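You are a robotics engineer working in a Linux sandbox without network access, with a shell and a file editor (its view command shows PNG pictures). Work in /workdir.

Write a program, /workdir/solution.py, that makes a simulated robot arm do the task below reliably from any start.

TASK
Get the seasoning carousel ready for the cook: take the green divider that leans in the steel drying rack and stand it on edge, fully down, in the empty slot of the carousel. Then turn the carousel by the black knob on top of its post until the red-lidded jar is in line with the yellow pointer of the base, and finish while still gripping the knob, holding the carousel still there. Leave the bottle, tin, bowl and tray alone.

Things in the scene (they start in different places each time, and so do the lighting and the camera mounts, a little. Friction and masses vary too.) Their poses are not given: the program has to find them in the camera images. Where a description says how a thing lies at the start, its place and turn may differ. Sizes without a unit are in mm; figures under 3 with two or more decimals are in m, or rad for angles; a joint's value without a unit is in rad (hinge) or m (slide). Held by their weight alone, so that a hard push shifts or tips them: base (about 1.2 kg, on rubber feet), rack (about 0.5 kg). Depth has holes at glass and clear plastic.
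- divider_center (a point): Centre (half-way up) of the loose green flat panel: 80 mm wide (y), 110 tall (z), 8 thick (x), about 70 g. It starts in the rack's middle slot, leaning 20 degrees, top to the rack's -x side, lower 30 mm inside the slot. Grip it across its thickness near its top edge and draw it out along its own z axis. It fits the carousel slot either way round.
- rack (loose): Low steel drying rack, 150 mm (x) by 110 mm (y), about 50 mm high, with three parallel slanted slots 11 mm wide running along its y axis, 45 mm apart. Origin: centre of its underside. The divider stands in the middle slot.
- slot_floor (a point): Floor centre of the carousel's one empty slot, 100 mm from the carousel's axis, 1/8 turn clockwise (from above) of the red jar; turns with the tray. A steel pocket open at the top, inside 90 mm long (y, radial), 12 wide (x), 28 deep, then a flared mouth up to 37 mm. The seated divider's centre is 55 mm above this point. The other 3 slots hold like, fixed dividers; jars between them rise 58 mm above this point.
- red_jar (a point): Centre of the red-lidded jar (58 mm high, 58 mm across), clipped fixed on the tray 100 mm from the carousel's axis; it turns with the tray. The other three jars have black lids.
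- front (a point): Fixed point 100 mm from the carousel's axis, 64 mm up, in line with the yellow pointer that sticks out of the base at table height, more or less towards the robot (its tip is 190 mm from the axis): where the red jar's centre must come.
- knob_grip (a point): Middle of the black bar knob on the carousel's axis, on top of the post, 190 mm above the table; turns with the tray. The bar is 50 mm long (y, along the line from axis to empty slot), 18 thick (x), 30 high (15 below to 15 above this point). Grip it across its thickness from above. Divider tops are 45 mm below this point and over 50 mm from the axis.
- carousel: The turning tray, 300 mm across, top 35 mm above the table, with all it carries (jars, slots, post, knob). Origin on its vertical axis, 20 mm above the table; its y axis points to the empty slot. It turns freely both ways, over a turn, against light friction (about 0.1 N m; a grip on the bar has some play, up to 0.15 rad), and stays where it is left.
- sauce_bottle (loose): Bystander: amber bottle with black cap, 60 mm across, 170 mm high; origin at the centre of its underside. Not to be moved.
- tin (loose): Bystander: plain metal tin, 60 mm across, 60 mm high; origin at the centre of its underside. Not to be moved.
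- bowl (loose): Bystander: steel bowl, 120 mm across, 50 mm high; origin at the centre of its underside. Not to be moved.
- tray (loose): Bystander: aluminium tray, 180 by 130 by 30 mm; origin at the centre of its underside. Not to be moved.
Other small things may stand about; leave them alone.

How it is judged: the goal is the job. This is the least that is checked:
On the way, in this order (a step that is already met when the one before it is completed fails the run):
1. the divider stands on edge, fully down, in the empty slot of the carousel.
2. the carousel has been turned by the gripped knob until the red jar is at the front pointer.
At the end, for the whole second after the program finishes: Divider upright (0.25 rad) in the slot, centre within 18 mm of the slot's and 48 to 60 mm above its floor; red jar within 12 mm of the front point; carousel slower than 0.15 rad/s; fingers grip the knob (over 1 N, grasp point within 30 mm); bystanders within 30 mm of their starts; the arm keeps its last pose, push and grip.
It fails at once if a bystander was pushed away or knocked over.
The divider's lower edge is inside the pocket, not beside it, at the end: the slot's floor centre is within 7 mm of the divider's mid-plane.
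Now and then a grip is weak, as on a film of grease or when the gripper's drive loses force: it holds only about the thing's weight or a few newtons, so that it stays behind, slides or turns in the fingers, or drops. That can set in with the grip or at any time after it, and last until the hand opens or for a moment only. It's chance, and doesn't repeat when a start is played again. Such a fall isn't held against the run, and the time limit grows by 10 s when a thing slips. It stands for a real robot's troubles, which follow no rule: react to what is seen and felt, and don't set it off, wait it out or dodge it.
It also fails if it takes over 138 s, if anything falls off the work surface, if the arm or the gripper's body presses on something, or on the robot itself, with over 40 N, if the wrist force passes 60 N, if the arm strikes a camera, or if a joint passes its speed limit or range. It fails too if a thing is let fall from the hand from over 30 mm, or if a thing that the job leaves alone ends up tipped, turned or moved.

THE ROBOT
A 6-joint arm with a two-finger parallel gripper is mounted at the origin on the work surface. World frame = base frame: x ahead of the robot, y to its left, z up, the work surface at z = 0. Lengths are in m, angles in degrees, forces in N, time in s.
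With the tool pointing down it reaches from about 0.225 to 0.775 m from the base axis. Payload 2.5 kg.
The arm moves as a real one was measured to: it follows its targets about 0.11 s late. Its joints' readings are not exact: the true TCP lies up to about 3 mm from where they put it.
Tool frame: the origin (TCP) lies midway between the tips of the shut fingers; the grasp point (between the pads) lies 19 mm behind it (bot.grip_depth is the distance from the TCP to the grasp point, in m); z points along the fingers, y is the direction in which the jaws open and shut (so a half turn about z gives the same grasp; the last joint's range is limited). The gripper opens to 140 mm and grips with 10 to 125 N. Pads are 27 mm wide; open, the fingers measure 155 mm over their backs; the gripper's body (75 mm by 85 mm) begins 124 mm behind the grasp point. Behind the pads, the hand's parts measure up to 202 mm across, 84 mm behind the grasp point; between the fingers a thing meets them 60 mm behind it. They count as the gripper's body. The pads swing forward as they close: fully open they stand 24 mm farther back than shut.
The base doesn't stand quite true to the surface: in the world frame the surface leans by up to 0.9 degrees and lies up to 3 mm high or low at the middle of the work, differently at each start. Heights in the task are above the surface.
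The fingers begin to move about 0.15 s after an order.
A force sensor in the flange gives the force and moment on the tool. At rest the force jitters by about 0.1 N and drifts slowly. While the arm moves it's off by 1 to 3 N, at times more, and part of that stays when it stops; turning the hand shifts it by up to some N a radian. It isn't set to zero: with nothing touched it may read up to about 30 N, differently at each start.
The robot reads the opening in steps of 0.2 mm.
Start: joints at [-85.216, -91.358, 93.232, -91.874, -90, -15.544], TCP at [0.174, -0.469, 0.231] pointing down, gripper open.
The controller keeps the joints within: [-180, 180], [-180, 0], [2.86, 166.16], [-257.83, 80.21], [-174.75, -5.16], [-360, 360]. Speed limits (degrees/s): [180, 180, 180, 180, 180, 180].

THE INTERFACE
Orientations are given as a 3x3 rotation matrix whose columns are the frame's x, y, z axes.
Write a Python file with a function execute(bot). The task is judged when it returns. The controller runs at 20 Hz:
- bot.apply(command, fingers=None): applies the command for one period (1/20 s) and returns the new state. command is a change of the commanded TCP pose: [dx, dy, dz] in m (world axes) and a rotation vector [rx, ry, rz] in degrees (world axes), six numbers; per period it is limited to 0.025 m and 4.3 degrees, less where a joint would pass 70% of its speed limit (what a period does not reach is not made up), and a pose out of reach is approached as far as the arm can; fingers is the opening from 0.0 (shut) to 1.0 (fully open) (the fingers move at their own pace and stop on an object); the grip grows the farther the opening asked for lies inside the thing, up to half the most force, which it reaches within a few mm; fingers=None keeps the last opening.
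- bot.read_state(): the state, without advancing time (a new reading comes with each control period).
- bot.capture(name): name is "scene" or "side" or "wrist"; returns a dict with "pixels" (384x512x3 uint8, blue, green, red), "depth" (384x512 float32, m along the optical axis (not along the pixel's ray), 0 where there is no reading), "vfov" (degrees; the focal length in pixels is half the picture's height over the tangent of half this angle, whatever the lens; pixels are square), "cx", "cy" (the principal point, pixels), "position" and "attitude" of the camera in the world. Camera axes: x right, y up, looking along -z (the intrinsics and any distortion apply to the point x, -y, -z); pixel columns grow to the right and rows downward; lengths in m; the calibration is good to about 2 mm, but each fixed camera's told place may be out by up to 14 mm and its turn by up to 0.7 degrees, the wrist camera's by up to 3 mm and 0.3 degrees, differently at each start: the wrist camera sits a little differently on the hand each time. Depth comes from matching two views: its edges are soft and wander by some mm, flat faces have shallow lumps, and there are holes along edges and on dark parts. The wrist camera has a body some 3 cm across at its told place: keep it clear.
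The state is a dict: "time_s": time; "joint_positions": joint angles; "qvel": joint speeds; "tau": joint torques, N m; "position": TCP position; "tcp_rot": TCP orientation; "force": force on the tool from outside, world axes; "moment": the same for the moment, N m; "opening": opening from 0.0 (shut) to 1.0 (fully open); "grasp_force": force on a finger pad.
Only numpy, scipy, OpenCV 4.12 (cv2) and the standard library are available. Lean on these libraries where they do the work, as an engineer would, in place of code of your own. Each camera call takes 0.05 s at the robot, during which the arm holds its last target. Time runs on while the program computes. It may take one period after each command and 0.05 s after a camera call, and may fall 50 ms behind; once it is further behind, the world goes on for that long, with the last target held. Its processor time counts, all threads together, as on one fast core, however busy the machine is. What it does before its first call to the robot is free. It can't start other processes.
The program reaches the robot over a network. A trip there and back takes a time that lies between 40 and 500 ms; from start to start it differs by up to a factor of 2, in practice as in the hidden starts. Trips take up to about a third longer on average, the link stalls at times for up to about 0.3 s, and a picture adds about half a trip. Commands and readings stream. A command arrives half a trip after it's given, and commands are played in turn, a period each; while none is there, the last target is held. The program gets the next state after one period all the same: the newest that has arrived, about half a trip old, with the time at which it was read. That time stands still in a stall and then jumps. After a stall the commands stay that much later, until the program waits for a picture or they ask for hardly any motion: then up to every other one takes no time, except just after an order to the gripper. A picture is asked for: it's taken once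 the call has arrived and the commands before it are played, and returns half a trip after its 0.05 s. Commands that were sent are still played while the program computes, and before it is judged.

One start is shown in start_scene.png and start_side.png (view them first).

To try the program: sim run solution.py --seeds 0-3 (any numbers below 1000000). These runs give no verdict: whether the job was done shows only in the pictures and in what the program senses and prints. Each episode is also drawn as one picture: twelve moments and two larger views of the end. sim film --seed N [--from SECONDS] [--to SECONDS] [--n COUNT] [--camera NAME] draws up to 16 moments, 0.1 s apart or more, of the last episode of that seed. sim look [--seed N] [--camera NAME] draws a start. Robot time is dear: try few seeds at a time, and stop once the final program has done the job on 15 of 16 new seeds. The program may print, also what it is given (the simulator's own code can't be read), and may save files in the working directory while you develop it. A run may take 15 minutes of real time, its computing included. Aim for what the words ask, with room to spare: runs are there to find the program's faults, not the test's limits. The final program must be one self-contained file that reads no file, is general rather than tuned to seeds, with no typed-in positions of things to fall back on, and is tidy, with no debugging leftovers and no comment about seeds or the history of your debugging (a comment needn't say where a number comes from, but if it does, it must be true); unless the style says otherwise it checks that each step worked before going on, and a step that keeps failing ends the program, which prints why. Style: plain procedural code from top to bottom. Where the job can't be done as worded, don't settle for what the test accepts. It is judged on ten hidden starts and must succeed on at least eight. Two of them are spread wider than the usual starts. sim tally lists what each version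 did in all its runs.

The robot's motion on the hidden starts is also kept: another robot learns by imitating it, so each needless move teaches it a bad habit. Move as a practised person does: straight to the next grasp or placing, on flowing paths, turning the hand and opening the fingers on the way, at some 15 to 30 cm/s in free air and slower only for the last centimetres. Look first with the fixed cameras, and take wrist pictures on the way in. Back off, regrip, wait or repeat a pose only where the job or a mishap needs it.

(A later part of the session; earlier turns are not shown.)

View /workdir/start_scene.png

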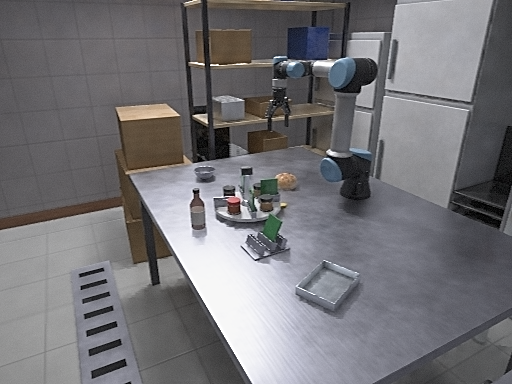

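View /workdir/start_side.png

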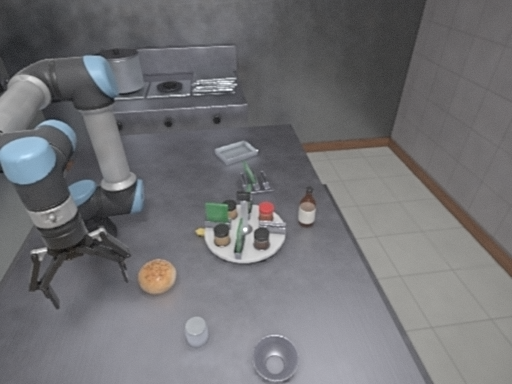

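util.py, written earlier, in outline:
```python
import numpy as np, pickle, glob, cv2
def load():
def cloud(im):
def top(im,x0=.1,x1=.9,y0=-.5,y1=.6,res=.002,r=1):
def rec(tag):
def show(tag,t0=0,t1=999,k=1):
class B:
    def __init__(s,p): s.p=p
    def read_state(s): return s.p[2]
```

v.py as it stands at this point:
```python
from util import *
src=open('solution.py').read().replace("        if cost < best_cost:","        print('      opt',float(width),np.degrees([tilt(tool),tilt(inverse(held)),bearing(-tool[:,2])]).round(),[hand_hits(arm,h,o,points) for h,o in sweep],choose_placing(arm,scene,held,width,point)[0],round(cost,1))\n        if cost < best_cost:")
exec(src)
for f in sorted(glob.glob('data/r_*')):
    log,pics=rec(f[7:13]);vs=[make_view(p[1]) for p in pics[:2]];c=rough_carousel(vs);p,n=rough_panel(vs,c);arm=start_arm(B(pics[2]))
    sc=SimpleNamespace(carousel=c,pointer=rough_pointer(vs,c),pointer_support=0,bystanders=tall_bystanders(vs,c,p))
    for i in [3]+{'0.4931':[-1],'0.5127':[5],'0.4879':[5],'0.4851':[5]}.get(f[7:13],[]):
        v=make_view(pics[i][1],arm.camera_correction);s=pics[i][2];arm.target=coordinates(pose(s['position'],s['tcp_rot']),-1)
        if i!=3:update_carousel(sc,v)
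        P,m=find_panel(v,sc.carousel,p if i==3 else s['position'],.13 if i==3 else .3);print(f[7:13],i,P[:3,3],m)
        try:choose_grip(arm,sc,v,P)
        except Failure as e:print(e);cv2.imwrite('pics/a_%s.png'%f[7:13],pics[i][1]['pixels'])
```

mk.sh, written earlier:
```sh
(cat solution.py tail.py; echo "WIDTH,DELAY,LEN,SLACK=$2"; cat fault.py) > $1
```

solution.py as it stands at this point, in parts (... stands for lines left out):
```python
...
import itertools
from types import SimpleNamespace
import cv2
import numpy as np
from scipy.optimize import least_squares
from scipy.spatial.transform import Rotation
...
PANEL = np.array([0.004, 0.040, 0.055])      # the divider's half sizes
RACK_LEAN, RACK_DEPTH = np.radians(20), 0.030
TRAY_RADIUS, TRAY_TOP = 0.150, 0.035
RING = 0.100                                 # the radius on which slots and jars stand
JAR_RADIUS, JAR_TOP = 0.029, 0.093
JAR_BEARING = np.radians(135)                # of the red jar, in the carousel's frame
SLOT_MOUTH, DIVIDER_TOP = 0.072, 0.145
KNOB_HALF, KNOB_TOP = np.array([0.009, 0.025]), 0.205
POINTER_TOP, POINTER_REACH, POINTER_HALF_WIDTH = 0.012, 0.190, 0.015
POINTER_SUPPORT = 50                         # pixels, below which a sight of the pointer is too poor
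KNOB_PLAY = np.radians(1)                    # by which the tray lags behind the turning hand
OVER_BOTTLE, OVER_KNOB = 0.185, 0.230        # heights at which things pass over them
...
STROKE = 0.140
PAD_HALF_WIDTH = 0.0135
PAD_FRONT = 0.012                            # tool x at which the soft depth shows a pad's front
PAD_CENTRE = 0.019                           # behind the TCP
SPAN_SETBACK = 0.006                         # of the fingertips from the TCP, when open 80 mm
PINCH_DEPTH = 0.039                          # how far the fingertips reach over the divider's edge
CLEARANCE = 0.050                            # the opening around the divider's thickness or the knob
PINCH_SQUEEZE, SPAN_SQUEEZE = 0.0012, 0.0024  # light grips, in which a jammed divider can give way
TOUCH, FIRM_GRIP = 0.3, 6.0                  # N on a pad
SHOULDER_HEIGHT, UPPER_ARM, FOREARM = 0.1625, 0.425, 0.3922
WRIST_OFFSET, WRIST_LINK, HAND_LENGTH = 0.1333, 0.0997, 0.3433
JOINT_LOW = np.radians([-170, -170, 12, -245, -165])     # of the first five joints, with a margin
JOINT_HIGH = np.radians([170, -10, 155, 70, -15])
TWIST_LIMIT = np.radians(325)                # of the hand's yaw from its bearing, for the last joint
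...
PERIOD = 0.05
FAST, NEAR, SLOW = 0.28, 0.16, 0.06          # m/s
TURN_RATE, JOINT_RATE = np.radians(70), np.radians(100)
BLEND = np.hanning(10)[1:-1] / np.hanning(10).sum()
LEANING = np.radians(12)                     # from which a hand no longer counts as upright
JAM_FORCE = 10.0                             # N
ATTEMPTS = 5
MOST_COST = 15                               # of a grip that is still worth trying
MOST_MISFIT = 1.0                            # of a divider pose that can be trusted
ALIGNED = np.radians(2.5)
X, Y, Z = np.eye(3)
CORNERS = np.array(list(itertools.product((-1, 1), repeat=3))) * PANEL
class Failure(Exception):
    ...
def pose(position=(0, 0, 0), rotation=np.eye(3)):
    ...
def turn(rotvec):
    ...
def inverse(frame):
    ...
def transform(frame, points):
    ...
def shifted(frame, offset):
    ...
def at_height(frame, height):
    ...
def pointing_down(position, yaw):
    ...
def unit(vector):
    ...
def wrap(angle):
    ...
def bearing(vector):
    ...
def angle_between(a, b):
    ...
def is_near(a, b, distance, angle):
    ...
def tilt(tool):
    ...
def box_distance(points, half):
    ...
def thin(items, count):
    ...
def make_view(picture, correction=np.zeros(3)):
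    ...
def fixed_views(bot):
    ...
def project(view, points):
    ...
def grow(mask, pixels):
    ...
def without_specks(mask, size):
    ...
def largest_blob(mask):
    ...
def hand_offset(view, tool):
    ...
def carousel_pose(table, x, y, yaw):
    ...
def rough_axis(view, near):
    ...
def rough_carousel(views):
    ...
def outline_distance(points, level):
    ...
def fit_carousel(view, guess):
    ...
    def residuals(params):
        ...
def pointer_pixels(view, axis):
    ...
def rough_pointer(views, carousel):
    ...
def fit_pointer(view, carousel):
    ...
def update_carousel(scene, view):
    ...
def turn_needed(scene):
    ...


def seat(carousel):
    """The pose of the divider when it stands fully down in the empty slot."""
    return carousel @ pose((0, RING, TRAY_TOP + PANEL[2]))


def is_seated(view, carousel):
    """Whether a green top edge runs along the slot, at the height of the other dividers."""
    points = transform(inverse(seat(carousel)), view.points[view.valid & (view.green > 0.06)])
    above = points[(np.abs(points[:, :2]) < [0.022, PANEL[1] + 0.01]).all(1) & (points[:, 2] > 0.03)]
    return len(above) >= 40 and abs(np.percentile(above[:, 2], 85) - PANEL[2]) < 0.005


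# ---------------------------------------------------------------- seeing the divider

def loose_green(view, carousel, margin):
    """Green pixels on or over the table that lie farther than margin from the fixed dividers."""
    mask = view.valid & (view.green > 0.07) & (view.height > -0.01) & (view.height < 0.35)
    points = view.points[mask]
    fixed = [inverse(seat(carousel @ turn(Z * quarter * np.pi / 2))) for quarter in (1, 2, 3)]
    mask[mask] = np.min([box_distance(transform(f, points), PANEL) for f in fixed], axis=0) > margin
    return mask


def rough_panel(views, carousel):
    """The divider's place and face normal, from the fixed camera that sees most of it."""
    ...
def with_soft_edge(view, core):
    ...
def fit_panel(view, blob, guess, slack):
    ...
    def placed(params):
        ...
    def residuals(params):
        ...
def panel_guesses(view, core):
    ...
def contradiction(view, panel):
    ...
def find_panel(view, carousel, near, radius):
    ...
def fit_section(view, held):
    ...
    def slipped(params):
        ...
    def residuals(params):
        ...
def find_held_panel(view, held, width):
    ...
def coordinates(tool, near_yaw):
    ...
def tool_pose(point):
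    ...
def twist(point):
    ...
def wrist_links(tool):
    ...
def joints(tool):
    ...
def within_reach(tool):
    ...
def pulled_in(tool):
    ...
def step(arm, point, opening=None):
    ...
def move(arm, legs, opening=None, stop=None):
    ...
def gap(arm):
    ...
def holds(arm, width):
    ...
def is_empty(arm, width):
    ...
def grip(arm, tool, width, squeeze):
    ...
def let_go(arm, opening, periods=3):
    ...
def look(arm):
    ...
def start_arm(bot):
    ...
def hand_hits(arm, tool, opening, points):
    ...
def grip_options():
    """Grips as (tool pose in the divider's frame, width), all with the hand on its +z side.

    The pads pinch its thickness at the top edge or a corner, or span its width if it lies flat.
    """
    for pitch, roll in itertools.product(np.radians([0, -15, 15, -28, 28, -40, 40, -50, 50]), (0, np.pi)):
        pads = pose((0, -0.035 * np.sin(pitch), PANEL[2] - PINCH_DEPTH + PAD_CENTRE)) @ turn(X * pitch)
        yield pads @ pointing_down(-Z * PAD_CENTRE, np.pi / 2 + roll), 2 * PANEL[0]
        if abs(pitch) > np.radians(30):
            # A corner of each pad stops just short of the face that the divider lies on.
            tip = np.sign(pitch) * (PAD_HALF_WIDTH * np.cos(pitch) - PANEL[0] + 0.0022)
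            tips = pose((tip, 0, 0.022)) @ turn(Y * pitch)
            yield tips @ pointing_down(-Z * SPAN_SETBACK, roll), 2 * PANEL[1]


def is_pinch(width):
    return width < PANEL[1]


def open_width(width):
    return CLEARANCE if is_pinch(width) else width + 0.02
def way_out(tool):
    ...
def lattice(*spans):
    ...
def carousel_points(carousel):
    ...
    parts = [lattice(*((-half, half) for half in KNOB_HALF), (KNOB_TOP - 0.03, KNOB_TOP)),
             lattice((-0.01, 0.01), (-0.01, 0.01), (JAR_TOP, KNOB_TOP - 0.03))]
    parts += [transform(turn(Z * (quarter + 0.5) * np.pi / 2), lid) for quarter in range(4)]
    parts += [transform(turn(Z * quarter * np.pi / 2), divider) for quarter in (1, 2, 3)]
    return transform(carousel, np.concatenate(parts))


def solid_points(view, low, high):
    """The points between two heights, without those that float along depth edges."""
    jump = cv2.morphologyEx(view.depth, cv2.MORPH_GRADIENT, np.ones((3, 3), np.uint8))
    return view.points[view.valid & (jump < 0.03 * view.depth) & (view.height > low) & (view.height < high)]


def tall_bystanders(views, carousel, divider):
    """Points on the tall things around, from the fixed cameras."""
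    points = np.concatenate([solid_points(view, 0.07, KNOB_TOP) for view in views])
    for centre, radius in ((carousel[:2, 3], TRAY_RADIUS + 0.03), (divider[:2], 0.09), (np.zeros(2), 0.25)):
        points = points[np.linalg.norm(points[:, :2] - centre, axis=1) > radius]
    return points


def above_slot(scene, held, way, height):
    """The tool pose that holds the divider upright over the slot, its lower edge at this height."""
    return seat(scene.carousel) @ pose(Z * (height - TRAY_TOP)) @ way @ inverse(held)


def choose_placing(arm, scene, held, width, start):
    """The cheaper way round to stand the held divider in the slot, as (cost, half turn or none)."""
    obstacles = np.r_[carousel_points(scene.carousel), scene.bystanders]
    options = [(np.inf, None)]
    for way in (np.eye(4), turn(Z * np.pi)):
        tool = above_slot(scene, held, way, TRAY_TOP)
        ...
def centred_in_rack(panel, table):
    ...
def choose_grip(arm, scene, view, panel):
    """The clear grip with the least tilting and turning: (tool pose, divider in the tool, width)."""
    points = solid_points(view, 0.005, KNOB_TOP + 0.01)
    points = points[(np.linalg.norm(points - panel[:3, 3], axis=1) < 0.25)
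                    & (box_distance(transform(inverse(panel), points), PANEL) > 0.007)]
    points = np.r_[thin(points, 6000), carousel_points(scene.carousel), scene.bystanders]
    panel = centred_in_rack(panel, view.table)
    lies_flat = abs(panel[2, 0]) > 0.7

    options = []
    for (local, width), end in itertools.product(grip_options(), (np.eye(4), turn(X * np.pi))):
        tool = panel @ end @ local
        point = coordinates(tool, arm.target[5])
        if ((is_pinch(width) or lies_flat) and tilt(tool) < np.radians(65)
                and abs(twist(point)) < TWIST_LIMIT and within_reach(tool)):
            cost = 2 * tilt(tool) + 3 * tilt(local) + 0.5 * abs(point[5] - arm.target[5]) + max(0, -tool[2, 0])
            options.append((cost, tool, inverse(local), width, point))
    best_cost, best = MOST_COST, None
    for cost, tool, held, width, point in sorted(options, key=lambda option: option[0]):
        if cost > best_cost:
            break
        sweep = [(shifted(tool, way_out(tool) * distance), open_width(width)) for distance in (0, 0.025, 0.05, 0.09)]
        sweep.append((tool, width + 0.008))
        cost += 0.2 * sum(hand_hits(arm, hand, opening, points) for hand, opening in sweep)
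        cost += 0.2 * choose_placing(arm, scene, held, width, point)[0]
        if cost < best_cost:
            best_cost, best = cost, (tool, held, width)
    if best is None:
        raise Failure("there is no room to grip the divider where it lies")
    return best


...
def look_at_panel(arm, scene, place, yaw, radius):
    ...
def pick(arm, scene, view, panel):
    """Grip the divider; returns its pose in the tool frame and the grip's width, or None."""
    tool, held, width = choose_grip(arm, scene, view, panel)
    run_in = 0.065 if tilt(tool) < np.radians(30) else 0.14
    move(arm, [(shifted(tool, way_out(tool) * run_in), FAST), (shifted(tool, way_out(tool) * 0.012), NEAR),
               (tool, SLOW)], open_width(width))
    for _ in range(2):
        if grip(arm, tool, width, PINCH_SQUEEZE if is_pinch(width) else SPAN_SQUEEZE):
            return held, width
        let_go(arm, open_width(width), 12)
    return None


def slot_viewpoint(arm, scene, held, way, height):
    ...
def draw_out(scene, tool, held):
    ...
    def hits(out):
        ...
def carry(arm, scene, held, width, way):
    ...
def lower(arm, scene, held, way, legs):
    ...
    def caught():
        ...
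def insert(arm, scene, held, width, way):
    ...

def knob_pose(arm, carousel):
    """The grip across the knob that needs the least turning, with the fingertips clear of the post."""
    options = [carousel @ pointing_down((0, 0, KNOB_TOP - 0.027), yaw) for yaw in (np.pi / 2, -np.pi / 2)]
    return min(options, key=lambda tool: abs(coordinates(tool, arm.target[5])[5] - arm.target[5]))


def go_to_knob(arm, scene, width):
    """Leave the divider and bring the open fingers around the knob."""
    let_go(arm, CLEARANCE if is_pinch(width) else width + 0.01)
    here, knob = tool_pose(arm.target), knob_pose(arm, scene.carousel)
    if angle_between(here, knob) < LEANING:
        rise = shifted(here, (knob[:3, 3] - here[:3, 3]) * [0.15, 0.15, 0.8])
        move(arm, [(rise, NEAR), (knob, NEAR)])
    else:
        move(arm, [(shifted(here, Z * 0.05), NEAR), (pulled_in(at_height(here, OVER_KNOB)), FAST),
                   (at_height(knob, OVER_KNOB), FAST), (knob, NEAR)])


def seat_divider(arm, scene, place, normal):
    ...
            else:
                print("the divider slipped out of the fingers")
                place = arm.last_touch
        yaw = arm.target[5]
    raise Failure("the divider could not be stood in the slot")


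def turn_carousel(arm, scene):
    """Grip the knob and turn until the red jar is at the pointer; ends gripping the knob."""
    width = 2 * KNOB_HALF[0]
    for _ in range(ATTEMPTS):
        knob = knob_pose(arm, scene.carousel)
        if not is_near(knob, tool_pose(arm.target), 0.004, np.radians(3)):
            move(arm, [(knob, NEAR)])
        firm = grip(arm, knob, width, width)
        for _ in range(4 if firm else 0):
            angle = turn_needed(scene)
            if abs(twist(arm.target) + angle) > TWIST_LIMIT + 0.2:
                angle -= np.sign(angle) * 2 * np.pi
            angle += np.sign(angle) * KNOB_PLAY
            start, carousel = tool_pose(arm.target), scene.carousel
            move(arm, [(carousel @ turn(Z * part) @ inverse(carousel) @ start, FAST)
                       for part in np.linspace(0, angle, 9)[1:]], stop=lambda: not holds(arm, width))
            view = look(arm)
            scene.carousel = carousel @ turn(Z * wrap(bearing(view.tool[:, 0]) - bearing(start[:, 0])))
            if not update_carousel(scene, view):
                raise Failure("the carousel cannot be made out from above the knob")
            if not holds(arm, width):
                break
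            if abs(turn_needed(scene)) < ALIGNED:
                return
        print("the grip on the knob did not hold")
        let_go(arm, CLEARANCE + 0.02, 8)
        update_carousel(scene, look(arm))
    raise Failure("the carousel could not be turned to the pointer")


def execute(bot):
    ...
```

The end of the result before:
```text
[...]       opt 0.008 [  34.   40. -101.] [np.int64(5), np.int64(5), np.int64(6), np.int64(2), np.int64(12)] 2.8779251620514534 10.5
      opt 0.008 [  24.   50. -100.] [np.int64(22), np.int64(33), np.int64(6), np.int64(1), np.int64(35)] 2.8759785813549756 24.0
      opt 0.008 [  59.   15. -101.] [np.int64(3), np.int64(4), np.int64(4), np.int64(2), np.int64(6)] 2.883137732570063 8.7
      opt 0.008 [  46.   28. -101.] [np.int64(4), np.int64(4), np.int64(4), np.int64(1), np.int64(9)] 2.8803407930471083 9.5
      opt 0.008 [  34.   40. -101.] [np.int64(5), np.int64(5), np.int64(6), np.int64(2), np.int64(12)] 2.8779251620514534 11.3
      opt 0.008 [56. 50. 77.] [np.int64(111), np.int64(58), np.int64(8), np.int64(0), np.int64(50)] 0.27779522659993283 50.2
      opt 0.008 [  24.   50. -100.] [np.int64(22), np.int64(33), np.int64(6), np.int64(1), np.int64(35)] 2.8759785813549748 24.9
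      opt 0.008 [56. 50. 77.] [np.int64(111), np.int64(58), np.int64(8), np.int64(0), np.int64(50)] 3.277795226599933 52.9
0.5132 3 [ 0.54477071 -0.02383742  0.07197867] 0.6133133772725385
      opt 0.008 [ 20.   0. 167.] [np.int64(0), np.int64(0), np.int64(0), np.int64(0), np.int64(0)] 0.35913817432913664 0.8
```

```bash
cd /workdir; python3 - <<'E'
exec(open('ed.py').read())
between('    for pitch, roll in itertools.product(np.radians([0, -15','def is_pinch','''    for sign, roll in itertools.product((-1, 1), (0, np.pi)):
        for pitch in sign * np.radians([0, 15, 28, 40, 50]):
            pads = pose((0, -0.035 * np.sin(pitch), PANEL[2] - PINCH_DEPTH + PAD_CENTRE)) @ turn(X * pitch)
            yield pads @ pointing_down(-Z * PAD_CENTRE, np.pi / 2 + roll), 2 * PANEL[0]
        for pitch, along in itertools.product(sign * np.radians([40, 50, 60]), (0.022, 0.012, 0.034)):
            # A corner of each pad stops just short of the face that the divider lies on.
            tip = sign * (PAD_HALF_WIDTH * np.cos(pitch) - PANEL[0] + 0.0022)
            tips = pose((tip, 0, along)) @ turn(Y * pitch)
            yield tips @ pointing_down(-Z * SPAN_SETBACK, roll), 2 * PANEL[1]


''')
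rep("    points = np.r_[thin(points, 6000), carousel_points(scene.carousel), scene.bystanders]\n","    points, carousel = np.r_[thin(points, 6000), scene.bystanders], carousel_points(scene.carousel)\n")
rep('''        cost += 0.2 * sum(hand_hits(arm, hand, opening, points) for hand, opening in sweep)
        cost += 0.2 * choose_placing(arm, scene, held, width, point)[0]
''','''        cost += sum(0.2 * hand_hits(arm, hand, opening, points) + hand_hits(arm, hand, opening, carousel)
                    for hand, opening in sweep)
        if cost < best_cost:
            cost += 0.2 * choose_placing(arm, scene, held, width, point)[0]
''')
rep('''+ max(0, -tool[2, 0])
''','''+ max(0, -tool[2, 0])
            cost += 0 if is_pinch(width) else 10 * abs(local[2, 3] - 0.018)
''') if False else None
rep("sorted(options, key=lambda option: option[0]):","sorted(options, key=lambda option: round(option[0], 1)):")
save()
E
sh mk.sh f2.py 0.008,30,6,0.010; sh mk.sh f4.py 0.008,17,6,0.010; sh mk.sh f5.py 0.008,38,6,0.010;  sim run f2.py --seeds 4,6;  sim run f4.py --seeds 3,7; sim run f5.py --seeds 1
```

```text
seed 4: ran (32.64 s, 0.43 s of it while the program computed)
  peaks (forces smoothed over 0.04 s; joint_speed as a share of its limit): {'wrist_N': 39.59, 'joint_speed': 0.54}
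  printed:
    tag 0.4861_-0.9697
      1.2 rough_pointer (159.7, [552.4, -236.3], 15.5)
      5.8 find_panel ([620.7, 168.9, 70.9], 'lean', 26.1, 'misfit', 0.59, 'from', [585.1, 183.7, 88.0])
      5.8 choose_grip ([619.4, 169.0, 87.7], 19.8, 0.008)
      7.9 grip (True, 7.6, 9.7)
      9.4 FAULT
     10.9 update_carousel (True, [554.4, -233.6, 4.7], 'yaw', 17.1, 'ptr', 161.3, 305.0, 'need', 99.1)
    the divider slipped out of the fingers
     12.7 find_panel ([745.0, 0.8, 6.6], 'lean', 90.0, 'misfit', 0.66, 'from', [625.5, -20.6, 256.0])
     14.2 find_panel ([744.6, 0.7, 6.2], 'lean', 89.8, 'misfit', 0.48, 'from', [745.0, 0.8, 6.6])
     14.3 choose_grip ([737.5, 2.7, 10.9], 49.8, 0.08)
     17.4 grip (True, 78.4, 18.8)
     20.6 update_carousel (True, [552.5, -235.0, 5.1], 'yaw', 17.1, 'ptr', 161.3, 305.0, 'need', 99.1)
     20.7 find_held_panel ([0.4, -1.6, -1.8], [-0.8, 1.4, 0.2])
     27.3 update_carousel (True, [550.7, -232.7, 4.8], 'yaw', 14.0, 'ptr', 161.3, 305.0, 'need', 102.2)
     27.3 is_seated True
     28.7 grip (True, 15.6, 63.0)
     31.1 update_carousel (True, [551.7, -233.7, 4.8], 'yaw', 116.1, 'ptr', 161.3, 346.0, 'need', 0.2)
    done: the red jar is +0.2 degrees from the pointer
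     31.1 end [-35.3, -76.6, 83.8, -96.9, -90.6, 207.5] 62.64264464378357
seed 6: ran (26.22 s, 0.41 s of it while the program computed)
  peaks (forces smoothed over 0.04 s; joint_speed as a share of its limit): {'wrist_N': 8.9, 'joint_speed': 0.52}
  printed:
    tag 0.4931_-0.9485
      1.5 rough_pointer (173.4, [518.0, -220.3], 79.9)
      6.0 find_panel ([652.5, 126.7, 72.9], 'lean', 25.4, 'misfit', 0.61, 'from', [630.8, 131.9, 82.1])
      6.0 choose_grip ([650.8, 126.4, 89.5], 19.6, 0.008)
      8.2 grip (True, 7.5, 17.7)
      9.7 FAULT
     10.9 update_carousel (True, [506.5, -220.8, 6.1], 'yaw', 83.7, 'ptr', 173.4, 0.0, 'need', 44.8)
    the divider slipped out of the fingers
     12.6 find_panel ([543.7, -121.3, 119.1], 'lean', 16.2, 'misfit', 0.95, 'from', [575.1, -21.3, 255.9])
     14.2 update_carousel (True, [506.8, -221.0, 6.1], 'yaw', 83.6, 'ptr', 173.4, 0.0, 'need', 44.8)
     14.2 find_panel ([541.8, -112.1, 96.5], 'lean', 5.4, 'misfit', 0.53, 'from', [543.7, -121.3, 119.1])
     14.2 choose_grip ([543.3, -112.5, 112.5], 5.4, 0.008)
     16.4 grip (True, 7.5, 15.7)
     18.3 update_carousel (True, [504.7, -220.4, 5.9], 'yaw', 88.7, 'ptr', 175.1, 82.0, 'need', 41.4)
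     18.4 find_held_panel ([0.0, 3.1, 1.0], [-0.0, 0.0, -0.0])
     22.2 update_carousel (True, [503.6, -220.1, 6.3], 'yaw', 88.6, 'ptr', 175.1, 82.0, 'need', 41.6)
     22.2 is_seated True
     23.0 grip (True, 15.3, 63.3)
     24.6 update_carousel (True, [502.5, -220.0, 6.3], 'yaw', 129.9, 'ptr', 175.1, 82.0, 'need', 0.2)
    done: the red jar is +0.2 degrees from the pointer
     24.6 end [-37.5, -83.3, 91.5, -97.7, -90.3, 11.4] 63.58575940132141
seed 4 drawn, picture: /workdir/pics/film_36_4.png
seed 6 drawn, picture: /workdir/pics/film_36_6.png
2 run
seed 3: ran (26.55 s, 0.42 s of it while the program computed)
  peaks (forces smoothed over 0.04 s; joint_speed as a share of its limit): {'wrist_N': 16.91, 'joint_speed': 0.53}
  printed:
    tag 0.4895_-0.9630
      0.9 rough_pointer (-174.6, [565.6, 105.6], -19.1)
      3.9 find_panel ([524.9, -226.8, 66.2], 'lean', 27.2, 'misfit', 0.59, 'from', [500.2, -217.6, 54.3])
      3.9 choose_grip ([523.2, -226.5, 82.9], 21.0, 0.008)
      5.9 grip (True, 7.5, 17.9)
      6.7 FAULT
    the divider slipped out of the fingers
      9.2 find_panel ([540.7, -122.3, 2.8], 'lean', 89.1, 'misfit', 0.53, 'from', [520.6, -191.8, 205.3])
      9.3 choose_grip ([511.7, -114.0, 4.6], 40.9, 0.08)
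     12.2 grip (True, 78.2, 14.5)
     15.7 update_carousel (True, [558.2, 96.4, 0.1], 'yaw', -16.8, 'ptr', -176.2, 114.0, 'need', 155.6)
     15.8 find_held_panel ([-1.2, 2.0, 1.0], [0.4, 9.4, -0.2])
     21.2 update_carousel (True, [559.4, 99.2, 0.4], 'yaw', -16.7, 'ptr', -175.9, 172.0, 'need', 155.8)
     21.2 is_seated True
     21.9 grip (True, 16.3, 39.7)
     25.1 update_carousel (True, [560.3, 97.1, 0.3], 'yaw', 138.8, 'ptr', -175.8, 366.0, 'need', 0.4)
    done: the red jar is +0.4 degrees from the pointer
     25.1 end [-4.0, -82.3, 91.6, -100.2, -89.6, -144.1] 62.341461181640625
seed 7: stopped at 12.17 s: the force at the wrist passed 60 N (12.17 s, 0.38 s of it while the program computed)
  peaks (forces smoothed over 0.04 s; joint_speed as a share of its limit): {'wrist_N': 64.43, 'joint_speed': 0.45}
  printed:
    tag 0.4699_-0.9896
      1.3 rough_pointer (166.3, [586.1, 110.1], -72.4)
      4.6 find_panel ([447.9, -164.5, 69.2], 'lean', 26.9, 'misfit', 0.61, 'from', [405.4, -159.8, 69.8])
      4.6 choose_grip ([446.5, -164.8, 86.0], 20.3, 0.008)
      6.6 grip (True, 7.5, 17.0)
      7.4 FAULT
    the divider slipped out of the fingers
     10.2 find_panel ([488.6, -63.2, 11.1], 'lean', 88.4, 'misfit', 0.65, 'from', [456.6, -135.1, 214.1])
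     10.4 choose_grip ([495.3, -69.2, 11.1], 28.5, 0.08)
seed 3 drawn, picture: /workdir/pics/film_38_3.png
seed 7 drawn, picture: /workdir/pics/film_38_7.png
2 run
seed 1: ran (19.09 s, 0.69 s of it while the program computed)
  peaks (forces smoothed over 0.04 s; joint_speed as a share of its limit): {'wrist_N': 1.64, 'joint_speed': 0.49}
  printed:
    tag 0.5132_-0.9801
      1.0 rough_pointer (-161.8, [557.8, 240.0], 54.4)
      4.5 find_panel ([544.9, -24.0, 71.7], 'lean', 25.1, 'misfit', 0.62, 'from', [512.1, -26.7, 73.5])
      4.5 choose_grip ([543.1, -23.8, 88.3], 19.5, 0.008)
      6.5 grip (True, 7.5, 17.8)
      8.4 FAULT
      9.5 update_carousel (True, [555.5, 250.6, 4.2], 'yaw', 56.7, 'ptr', -159.0, 249.0, 'need', 99.4)
    the divider slipped out of the fingers
     10.7 update_carousel (True, [555.1, 250.3, 4.0], 'yaw', 56.4, 'ptr', -158.9, 295.0, 'need', 99.6)
     10.8 find_panel ([591.4, 237.3, 76.0], 'lean', 89.8, 'misfit', 1.26, 'from', [592.3, 230.9, 301.3])
     12.4 update_carousel (True, [554.4, 251.2, 4.2], 'yaw', 56.4, 'ptr', -158.9, 295.0, 'need', 99.7)
     12.5 find_panel ([584.5, 244.8, 125.5], 'lean', 26.6, 'misfit', 3.06, 'from', [591.4, 237.3, 76.0])
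     14.1 update_carousel (True, [552.8, 251.1, 4.3], 'yaw', 56.7, 'ptr', -158.9, 295.0, 'need', 99.3)
     14.2 find_panel ([580.7, 233.5, 113.8], 'lean', 39.3, 'misfit', 3.01, 'from', [584.5, 244.8, 125.5])
     15.8 update_carousel (True, [552.2, 249.9, 4.3], 'yaw', 56.7, 'ptr', -158.9, 295.0, 'need', 99.4)
     16.0 find_panel ([587.9, 237.8, 110.3], 'lean', 13.5, 'misfit', 2.48, 'from', [580.7, 233.5, 113.8])
     17.6 update_carousel (True, [552.7, 251.2, 4.3], 'yaw', 56.5, 'ptr', -158.9, 295.0, 'need', 99.5)
     17.6 find_panel ([588.9, 238.0, 76.7], 'lean', 89.5, 'misfit', 0.92, 'from', [587.9, 237.8, 110.3])
    stopped: there is no room to grip the divider where it lies
     17.6 end [11.2, -74.9, 73.3, -88.4, -90.0, 36.8] 0.0
seed 1 drawn, picture: /workdir/pics/film_39_1.png
1 run
```

```bash
cd /workdir; python3 -c "
from util import *
show('0.4699',11.3,13);print();show('0.4861',22.4,24.2)
T=[rec('0.4699')[1][4][1]['pixels']]+[p[1]['pixels'] for p in rec('0.5132')[1][5:8]]
cv2.imwrite('pics/a.png',np.hstack(T))"
```

View /workdir/pics/a.png

View /workdir/pics/film_38_7.png

```text
11.37 [-0.1 -0.1 -7.9] 0.1 100.0 [473.7 -89.2 157.5] 99.9 0.0 [ 2.1 -8.1  0.4] -0.07
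11.37 [-0.2 -0.2 -7.6] 0.0 100.0 [473.7 -89.2 157.5] 99.9 0.0 [ 2.1 -8.1  0.4] -0.07
11.37 [-0.2 -0.2 -7.1] 0.0 100.0 [473.7 -89.2 157.5] 99.9 0.0 [ 2.1 -8.1  0.4] -0.07
11.37 [-0.2 -0.2 -6.2] 0.0 100.0 [473.7 -89.2 157.5] 99.9 0.0 [ 2.1 -8.1  0.4] -0.07
11.37 [-0.1 -0.2 -5.2] 0.0 100.0 [473.7 -89.2 157.5] 99.9 0.0 [ 2.1 -8.1  0.4] -0.07
11.57 [-0.1 -0.1 -4.1] 0.0 100.0 [488.2 -75.8 106.7] 99.9 0.0 [ 2.9 -8.9  0.4] -0.08
11.59 [-0.1 -0.1 -3.1] 0.0 100.0 [489.2 -74.9 102.9] 99.9 0.0 [ 3.2 -9.2  1. ] -0.08
11.64 [-0.1 -0.1 -2.2] 0.0 100.0 [491.9 -72.4  91.6] 99.9 0.0 [ 3.2 -7.9  1.5] -0.09
11.69 [-0.  -0.  -1.5] 0.0 100.0 [493.6 -70.6  82.2] 99.9 0.0 [ 3.5 -8.3 -2.3] -0.1
11.78 [-0.  -0.  -0.8] 0.0 100.0 [494.6 -69.2  75.6] 99.9 0.0 [ 3.1 -8.1 -0.4] -0.08
11.88 [-0.  -0.  -0.3] 0.0 100.0 [495.4 -68.9  73.6] 99.9 0.0 [ 1.5 -7.7  2.7] -0.04
11.93 [-0.  -0.  -0.1] 0.0 100.0 [496.1 -68.7  69.3] 99.9 0.0 [ 3.1 -8.9  2.3] -0.07
11.93 [ 0.  0. -0.] 0.0 77.6 [496.1 -68.7  69.3] 99.9 0.0 [ 3.1 -8.9  2.3] -0.07

22.42 [-0. -0. -3.] 0.0 77.6 [ 651.9 -207.8  148.5] 78.2 19.7 [-2.   2.7 -4.2] 0.05
22.46 [-0.  -0.  -2.9] 0.0 77.6 [ 651.9 -207.9  144.9] 78.2 19.7 [-2.5  3.1 -4. ] 0.06
22.51 [-0.  -0.  -2.6] 0.0 77.6 [ 651.9 -207.9  140.9] 78.2 19.7 [-2.   2.6 -3.9] 0.04
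22.56 [-0.  -0.  -2.1] 0.0 77.6 [ 651.9 -208.   137.4] 78.2 19.7 [-2.1  2.7 -4.3] 0.05
22.61 [-0.  -0.  -1.5] 0.0 77.6 [ 651.8 -208.   134.2] 78.2 19.7 [-1.6  2.4 -4.2] 0.05
22.66 [-0.  -0.  -0.8] 0.0 77.6 [ 651.8 -208.   131.1] 78.2 19.7 [-2.3  2.8 -3.9] 0.05
22.71 [-0.  -0.  -0.3] 0.0 77.6 [ 651.8 -207.7  128.5] 78.4 20.8 [-2.5  3.1 23. ] 0.21
22.76 [-0.  -0.  -0.2] 0.0 77.6 [ 651.9 -207.1  127.4] 78.4 21.2 [-5.3  4.  36.3] 0.33
22.81 [-0.  -0.  -0.1] 0.0 77.6 [ 652.1 -206.9  125.8] 78.4 20.2 [-5.1  5.  37.1] 0.2
22.86 [0. 0. 0.] 0.0 77.6 [ 652.3 -206.9  123.1] 78.2 17.5 [-1.9  6.6 31. ] -0.5
22.91 [0. 0. 0.] 0.0 77.6 [ 652.2 -207.7  118.8] 78.2 16.0 [-0.6  2.2 -4.1] -0.03
22.97 [0. 0. 0.] 0.0 77.6 [ 651.7 -208.1  113.6] 78.2 15.9 [-1.9  1.9 -3.8] -0.03
23.02 [0. 0. 0.] 0.0 77.6 [ 651.6 -208.2  110.5] 78.2 16.0 [-2.3  2.9 -3.5] 0.04
23.07 [0. 0. 0.] 0.0 77.6 [ 651.6 -208.2  108.1] 78.2 16.0 [-1.8  2.2 -3.4] -0.02
23.12 [0. 0. 0.] 0.0 77.6 [ 651.6 -208.2  106.4] 78.2 16.0 [-2.6  2.1 -3.3] 0.0
23.17 [0. 0. 0.] 0.0 77.6 [ 651.6 -208.2  105.3] 78.2 16.0 [-2.6  2.3 -3.5] 0.01
23.23 [0. 0. 0.] 0.0 77.6 [ 651.5 -208.2  104.5] 78.2 16.0 [-2.2  2.  -2.7] 0.0
23.27 [0. 0. 0.] 0.0 77.6 [ 651.6 -208.2  104.2] 78.2 16.0 [-2.4  2.  -2.7] 0.01
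23.32 [0. 0. 0.] 0.0 77.6 [ 651.6 -208.2  104. ] 78.2 16.0 [-2.3  2.1 -2.5] 0.01
23.35 [0. 0. 0.] 0.0 77.6 [ 651.6 -208.2  104. ] 78.2 16.0 [-2.5  2.  -2.6] 0.01
23.40 [0. 0. 0.] 0.0 77.6 [ 651.6 -208.2  104. ] 78.2 16.0 [-2.7  1.8 -2.8] 0.01
23.44 [0. 0. 0.] 0.0 77.6 [ 651.6 -208.3  104. ] 78.2 16.0 [-2.7  1.9 -2.7] 0.03
23.49 [0. 0. 0.] 0.0 77.6 [ 651.6 -208.3  103.9] 78.2 16.0 [-2.7  2.1 -2.6] 0.02
23.54 [0. 0. 0.] 0.0 77.6 [ 651.6 -208.3  103.9] 78.2 16.0 [-2.8  1.8 -2.7] 0.03
23.61 [0. 0. 0.] 0.0 77.6 [ 651.6 -208.3  103.9] 78.2 16.0 [-2.7  1.9 -2.6] 0.02
23.66 [0. 0. 0.] 0.0 77.6 [ 651.6 -208.3  103.9] 78.2 16.0 [-2.8  1.9 -2.7] 0.02
23.72 [0. 0. 0.] 0.0 77.6 [ 651.6 -208.3  103.9] 78.2 16.0 [-2.6  2.  -2.6] 0.02
23.77 [0. 0. 0.] 0.0 77.6 [ 651.6 -208.3  103.9] 78.2 16.0 [-2.6  2.  -2.5] 0.03
23.82 [0. 0. 0.] 0.0 77.6 [ 651.6 -208.3  103.9] 78.2 16.0 [-2.8  1.9 -2.8] 0.03
23.87 [0. 0. 0.] 0.0 90.0 [ 651.6 -208.3  103.9] 78.2 16.0 [-2.6  1.8 -2.7] 0.02
23.92 [0. 0. 0.] 0.0 90.0 [ 651.6 -208.3  103.9] 78.2 16.0 [-2.7  1.9 -2.6] 0.02
23.96 [0. 0. 0.] 0.0 90.0 [ 651.6 -208.3  104. ] 78.2 16.0 [-2.7  1.8 -2.6] 0.02
24.01 [0.  0.  0.2] 0.0 90.0 [ 651.6 -208.3  104. ] 78.2 16.0 [-2.7  2.2 -2.9] 0.02
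24.07 [0.  0.  0.9] 0.0 90.0 [ 651.6 -208.3  104. ] 78.2 16.0 [-2.4  2.  -2.8] 0.01
24.12 [0.  0.  2.3] 0.0 90.0 [ 651.6 -208.3  104. ] 78.2 16.0 [-2.7  1.8 -3.1] 0.01
24.17 [0. 0. 4.] 0.0 90.0 [ 651.6 -208.3  104. ] 78.2 16.0 [-2.8  1.9 -3.2] 0.01
24.18 [0.  0.  5.7] -0.0 90.0 [ 651.6 -208.3  104. ] 78.2 16.0 [-2.9  1.8 -3. ] 0.02
```

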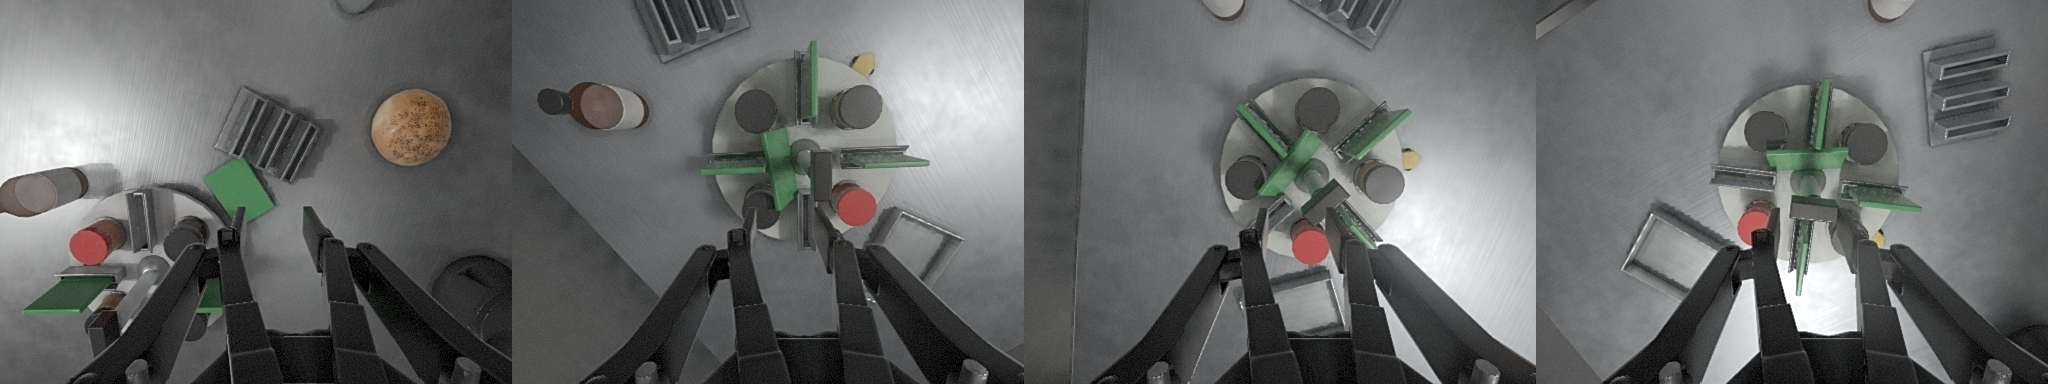

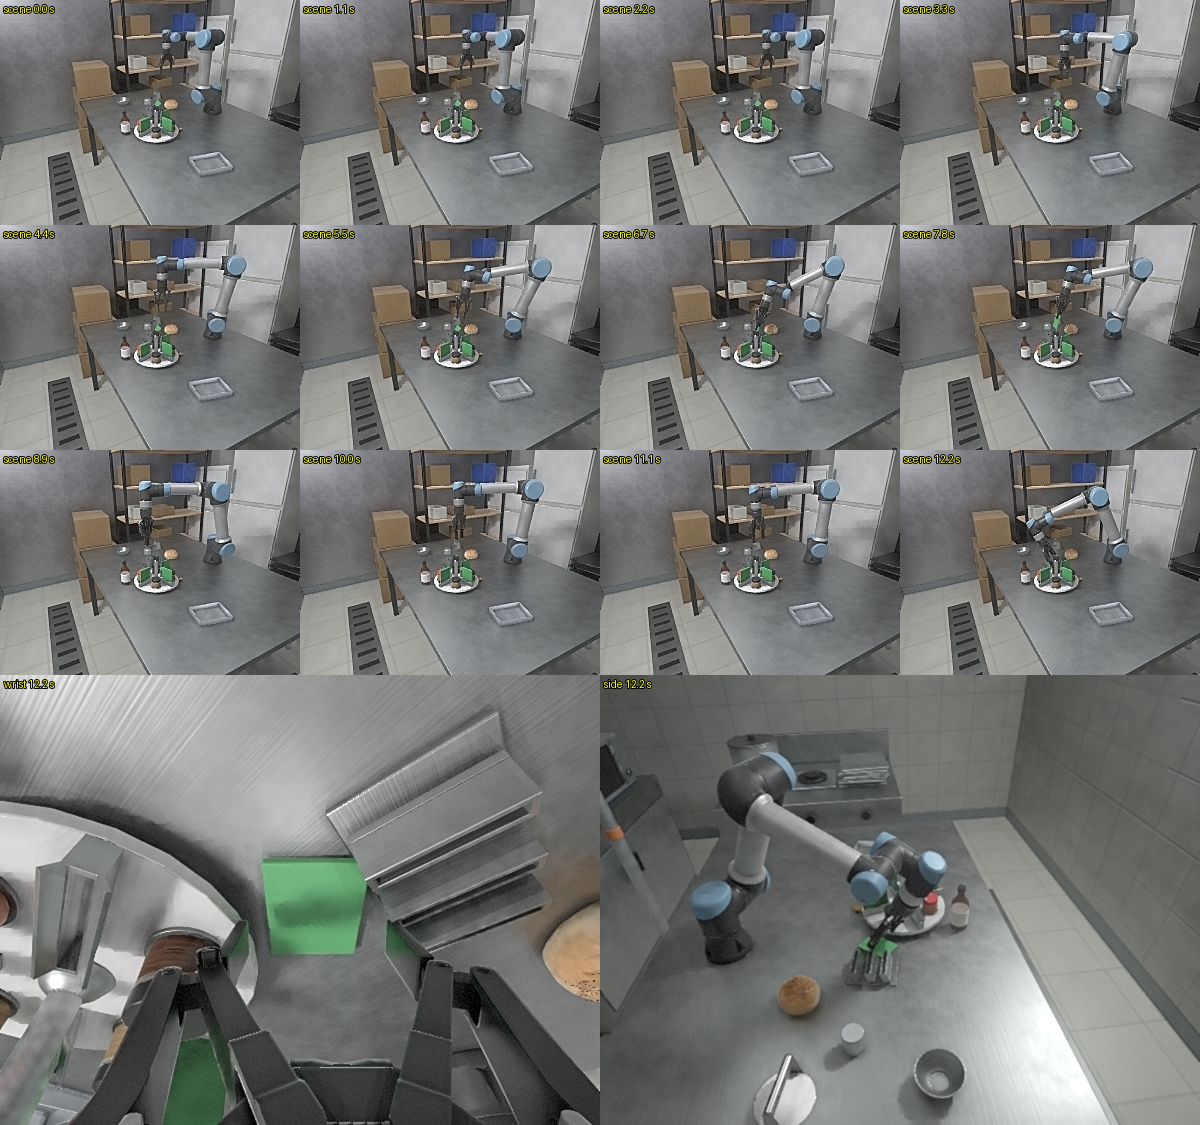

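```bash
cd /workdir; python3 - <<'E'
exec(open('ed.py').read())
between('    points = solid_points(view, 0.005','    panel = centred_in_rack','''    points = view.points[view.valid & (view.height > 0.005) & (view.height < KNOB_TOP + 0.01)
                         & ~grow(without_specks(view.green > 0.07, 3), 3)
                         & ~grow(view.valid & (view.height > KNOB_TOP + 0.02), 4)]
    points = points[(np.linalg.norm(points - panel[:3, 3], axis=1) < 0.2)
                    & (box_distance(transform(inverse(panel), points), PANEL) > 0.005)]
    points, carousel = np.r_[thin(points, 8000), scene.bystanders], carousel_points(scene.carousel)
''')
rep("for distance in (0, 0.025, 0.05, 0.09)]","\n                 for distance in (0, 0.02, 0.04, 0.06, 0.09)]")
rep("open_width(width)) \n","open_width(width))\n")
rep("sum(0.2 * hand_hits","sum(0.4 * hand_hits")
between('def solid_points','def above_slot','''def tall_bystanders(views, carousel, divider):
    """Points on the tall things around, from the fixed cameras, without those that float along edges."""
    found = []
    for view in views:
        jump = cv2.morphologyEx(view.depth, cv2.MORPH_GRADIENT, np.ones((3, 3), np.uint8))
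        found.append(view.points[view.valid & (jump < 0.03 * view.depth)
                                 & (view.height > 0.07) & (view.height < KNOB_TOP)])
    points = np.concatenate(found)
    for centre, radius in ((carousel[:2, 3], TRAY_RADIUS + 0.03), (divider[:2], 0.09), (np.zeros(2), 0.25)):
        points = points[np.linalg.norm(points[:, :2] - centre, axis=1) > radius]
    return points


''')
between('def is_seated','# ---------------------------------------------------------------- seeing the divider','''def is_seated(view, carousel):
    """Whether a green top edge runs along the slot, at the height of the other dividers."""
    points = transform(inverse(seat(carousel)), view.points[view.valid & (view.green > 0.06)])
    above = points[(np.abs(points[:, :2]) < [0.025, PANEL[1] + 0.01]).all(1) & (points[:, 2] > 0.03)]
    return (len(above) >= 40 and abs(np.percentile(above[:, 2], 85) - PANEL[2]) < 0.005
            and abs(np.median(above[:, 0])) < 0.015)


def stands_in_slot(panel, carousel):
    """Whether a divider with this pose has its lower edge on the slot's floor."""
    foot = transform(inverse(seat(carousel)) @ panel, -Z * PANEL[2]) + Z * PANEL[2]
    return np.all(np.abs(foot) < [0.005, 0.007, 0.004]) and panel[2, 2] > np.cos(LEANING)


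''')
between('def go_to_knob','def turn_carousel','''def go_to_knob(arm, scene):
    """Bring the open fingers around the knob; from the slot they slide in along the divider."""
    here, knob = tool_pose(arm.target), knob_pose(arm, scene.carousel)
    if here[2, 3] > KNOB_TOP:
        legs = [(at_height(knob, OVER_KNOB), FAST)]
    elif angle_between(here, knob) < LEANING:
        legs = [(shifted(here, (knob[:3, 3] - here[:3, 3]) * [0.15, 0.15, 0.8]), NEAR)]
    else:
        legs = [(shifted(here, Z * 0.05), NEAR), (pulled_in(at_height(here, OVER_KNOB)), FAST),
                (at_height(knob, OVER_KNOB), FAST)]
    move(arm, legs + [(knob, NEAR)])


def transfer(arm, scene, view, panel):
    """Take the divider from where it is and let go of it in the slot; False if that went wrong."""
    arm.last_touch = panel[:3, 3]
    gripped = pick(arm, scene, view, panel)
    if gripped is None:
        print("the grip on the divider did not take")
        return False
    held, width = gripped
    way = choose_placing(arm, scene, held, width, arm.target)[1]
    if not (carry(arm, scene, held, width, way) and insert(arm, scene, held, width, way)):
        print("the divider slipped out of the fingers")
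        return False
    let_go(arm, CLEARANCE if is_pinch(width) else width + 0.01)
    return True


def seat_divider(arm, scene, place, normal):
    """Fetch the divider and stand it in the slot; ends with the open fingers around the knob."""
    yaw = min((bearing(normal) + side * np.pi / 2 for side in (-1, 1)),
              key=lambda option: abs(wrap(option - arm.target[5])))
    place, radius = place - 0.03 * unit(normal * [1, 1, 0]), 0.13
    for _ in range(ATTEMPTS):
        view, panel = look_at_panel(arm, scene, place, yaw, radius)
        if stands_in_slot(panel, scene.carousel) or transfer(arm, scene, view, panel):
            go_to_knob(arm, scene)
            view = look(arm)
            if update_carousel(scene, view) and is_seated(view, scene.carousel):
                return
            print("the divider is not down in the slot")
        place, yaw, radius = arm.last_touch, arm.target[5], 0.3
    raise Failure("the divider could not be stood in the slot")


''')
save()
E
cat > v.py <<'E'
from util import *
src=open('solution.py').read().replace("        if cost < best_cost:\n            cost +=","        print('      opt',float(width),np.degrees([tilt(tool),tilt(inverse(held)),bearing(-tool[:,2])]).round(),[int(hand_hits(arm,h,o,points)) for h,o in sweep],round(cost,1)) if cost<25 else 0\n        if cost < best_cost:\n            cost +=")
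exec(src)
for f in sorted(glob.glob('data/r_*')):
    log,pics=rec(f[7:13]);vs=[make_view(p[1]) for p in pics[:2]];c=rough_carousel(vs);p,n=rough_panel(vs,c);arm=start_arm(B(pics[2]))
    sc=SimpleNamespace(carousel=c,pointer=rough_pointer(vs,c),pointer_support=0,bystanders=tall_bystanders(vs,c,p))
    for i in [3]+{'0.4931':[6],'0.4699':[4],'0.4895':[4],'0.4861':[6],'0.4851':[5]}.get(f[7:13],[]):
        v=make_view(pics[i][1],arm.camera_correction);s=pics[i][2];arm.target=coordinates(pose(s['position'],s['tcp_rot']),-1)
        if i!=3:update_carousel(sc,v)
        P,m=find_panel(v,sc.carousel,p if i==3 else s['position'],.13 if i==3 else .3);print(f[7:13],i,P[:3,3],m)
        try:choose_grip(arm,sc,v,P)
        except Failure as e:print(e)
E
python3 v.py | uniq | head -120
```

```text
0.4699 3 [ 0.44793237 -0.16455465  0.0691863 ] 0.6091657341526417
      opt 0.008 [ 20.   0. 175.] [0, 0, 0, 0, 0, 0] 0.8
0.4699 4 [ 0.48856709 -0.06323069  0.01109029] 0.6451598791034147
there is no room to grip the divider where it lies
0.4851 3 [ 0.45931589 -0.28402223  0.07284613] 0.6433724742903961
      opt 0.008 [ 19.   0. 171.] [0, 0, 0, 0, 0, 0] 0.7
0.4851 5 [0.62944626 0.03591067 0.00581013] 0.4689304412737837
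      opt 0.08 [41. 50. 28.] [0, 0, 0, 0, 0, 0] 4.4
      opt 0.08 [31. 60. 29.] [0, 0, 0, 0, 0, 0] 4.6
0.4857 3 [0.52809678 0.27608963 0.07603819] 0.6328120292955384
      opt 0.008 [  21.    0. -134.] [0, 0, 0, 0, 0, 0] 0.8
0.4861 3 [0.6207198  0.16893793 0.07088416] 0.5907607511554142
      opt 0.008 [ 20.   0. 170.] [0, 0, 0, 0, 0, 0] 0.8
0.4861 6 [0.74464497 0.00068558 0.00617459] 0.4781123322225718
      opt 0.08 [ 50.  40. 164.] [22, 0, 0, 0, 0, 13] 18.9
      opt 0.08 [ 50.  40. 164.] [0, 0, 0, 0, 0, 0] 4.9
      opt 0.08 [ 40.  50. 164.] [0, 0, 0, 0, 0, 0] 4.9
      opt 0.08 [ 30.  60. 163.] [0, 0, 0, 0, 0, 0] 4.9
0.4870 3 [0.55285221 0.17406951 0.07143584] 0.668951991759024
      opt 0.008 [ 20.   0. 154.] [0, 0, 0, 0, 0, 0] 0.8
0.4879 3 [ 0.49083403 -0.0580729   0.06862607] 0.6445417287674508
      opt 0.008 [ 20.   0. 156.] [0, 0, 0, 0, 0, 0] 0.7
0.4895 3 [ 0.52493976 -0.22682878  0.0662362 ] 0.5906747392100059
      opt 0.008 [ 21.   0. 169.] [0, 0, 0, 0, 0, 0] 0.8
0.4895 4 [ 0.54073026 -0.12225366  0.00277026] 0.5251076420153786
      opt 0.08 [ 41.  50. 164.] [22, 2, 0, 0, 0, 4] 19.5
      opt 0.08 [ 41.  50. 164.] [9, 0, 0, 0, 0, 1] 8.3
      opt 0.08 [ 31.  60. 164.] [14, 0, 0, 0, 0, 2] 14.9
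      opt 0.08 [ 41.  50. 164.] [22, 2, 0, 0, 0, 4] 21.2
      opt 0.08 [ 41.  50. 164.] [9, 0, 0, 0, 0, 1] 10.0
      opt 0.08 [ 31.  60. 164.] [14, 0, 0, 0, 0, 2] 16.5
0.4931 3 [0.65247799 0.12670373 0.07291619] 0.6101982050933574
      opt 0.008 [  20.    0. -176.] [0, 0, 0, 0, 0, 0] 0.7
0.4931 6 [ 0.54184453 -0.11208568  0.0965206 ] 0.5287354702137524
      opt 0.008 [  5.   0. -18.] [0, 0, 0, 0, 0, 0] 0.2
0.5127 3 [0.52124023 0.21424567 0.07076459] 0.6132945072853999
      opt 0.008 [  20.    0. -163.] [0, 0, 0, 0, 0, 0] 0.7
0.5132 3 [ 0.5448856  -0.02400409  0.07173061] 0.6227465478094636
      opt 0.008 [ 20.   0. 168.] [0, 0, 0, 0, 0, 0] 0.8
```

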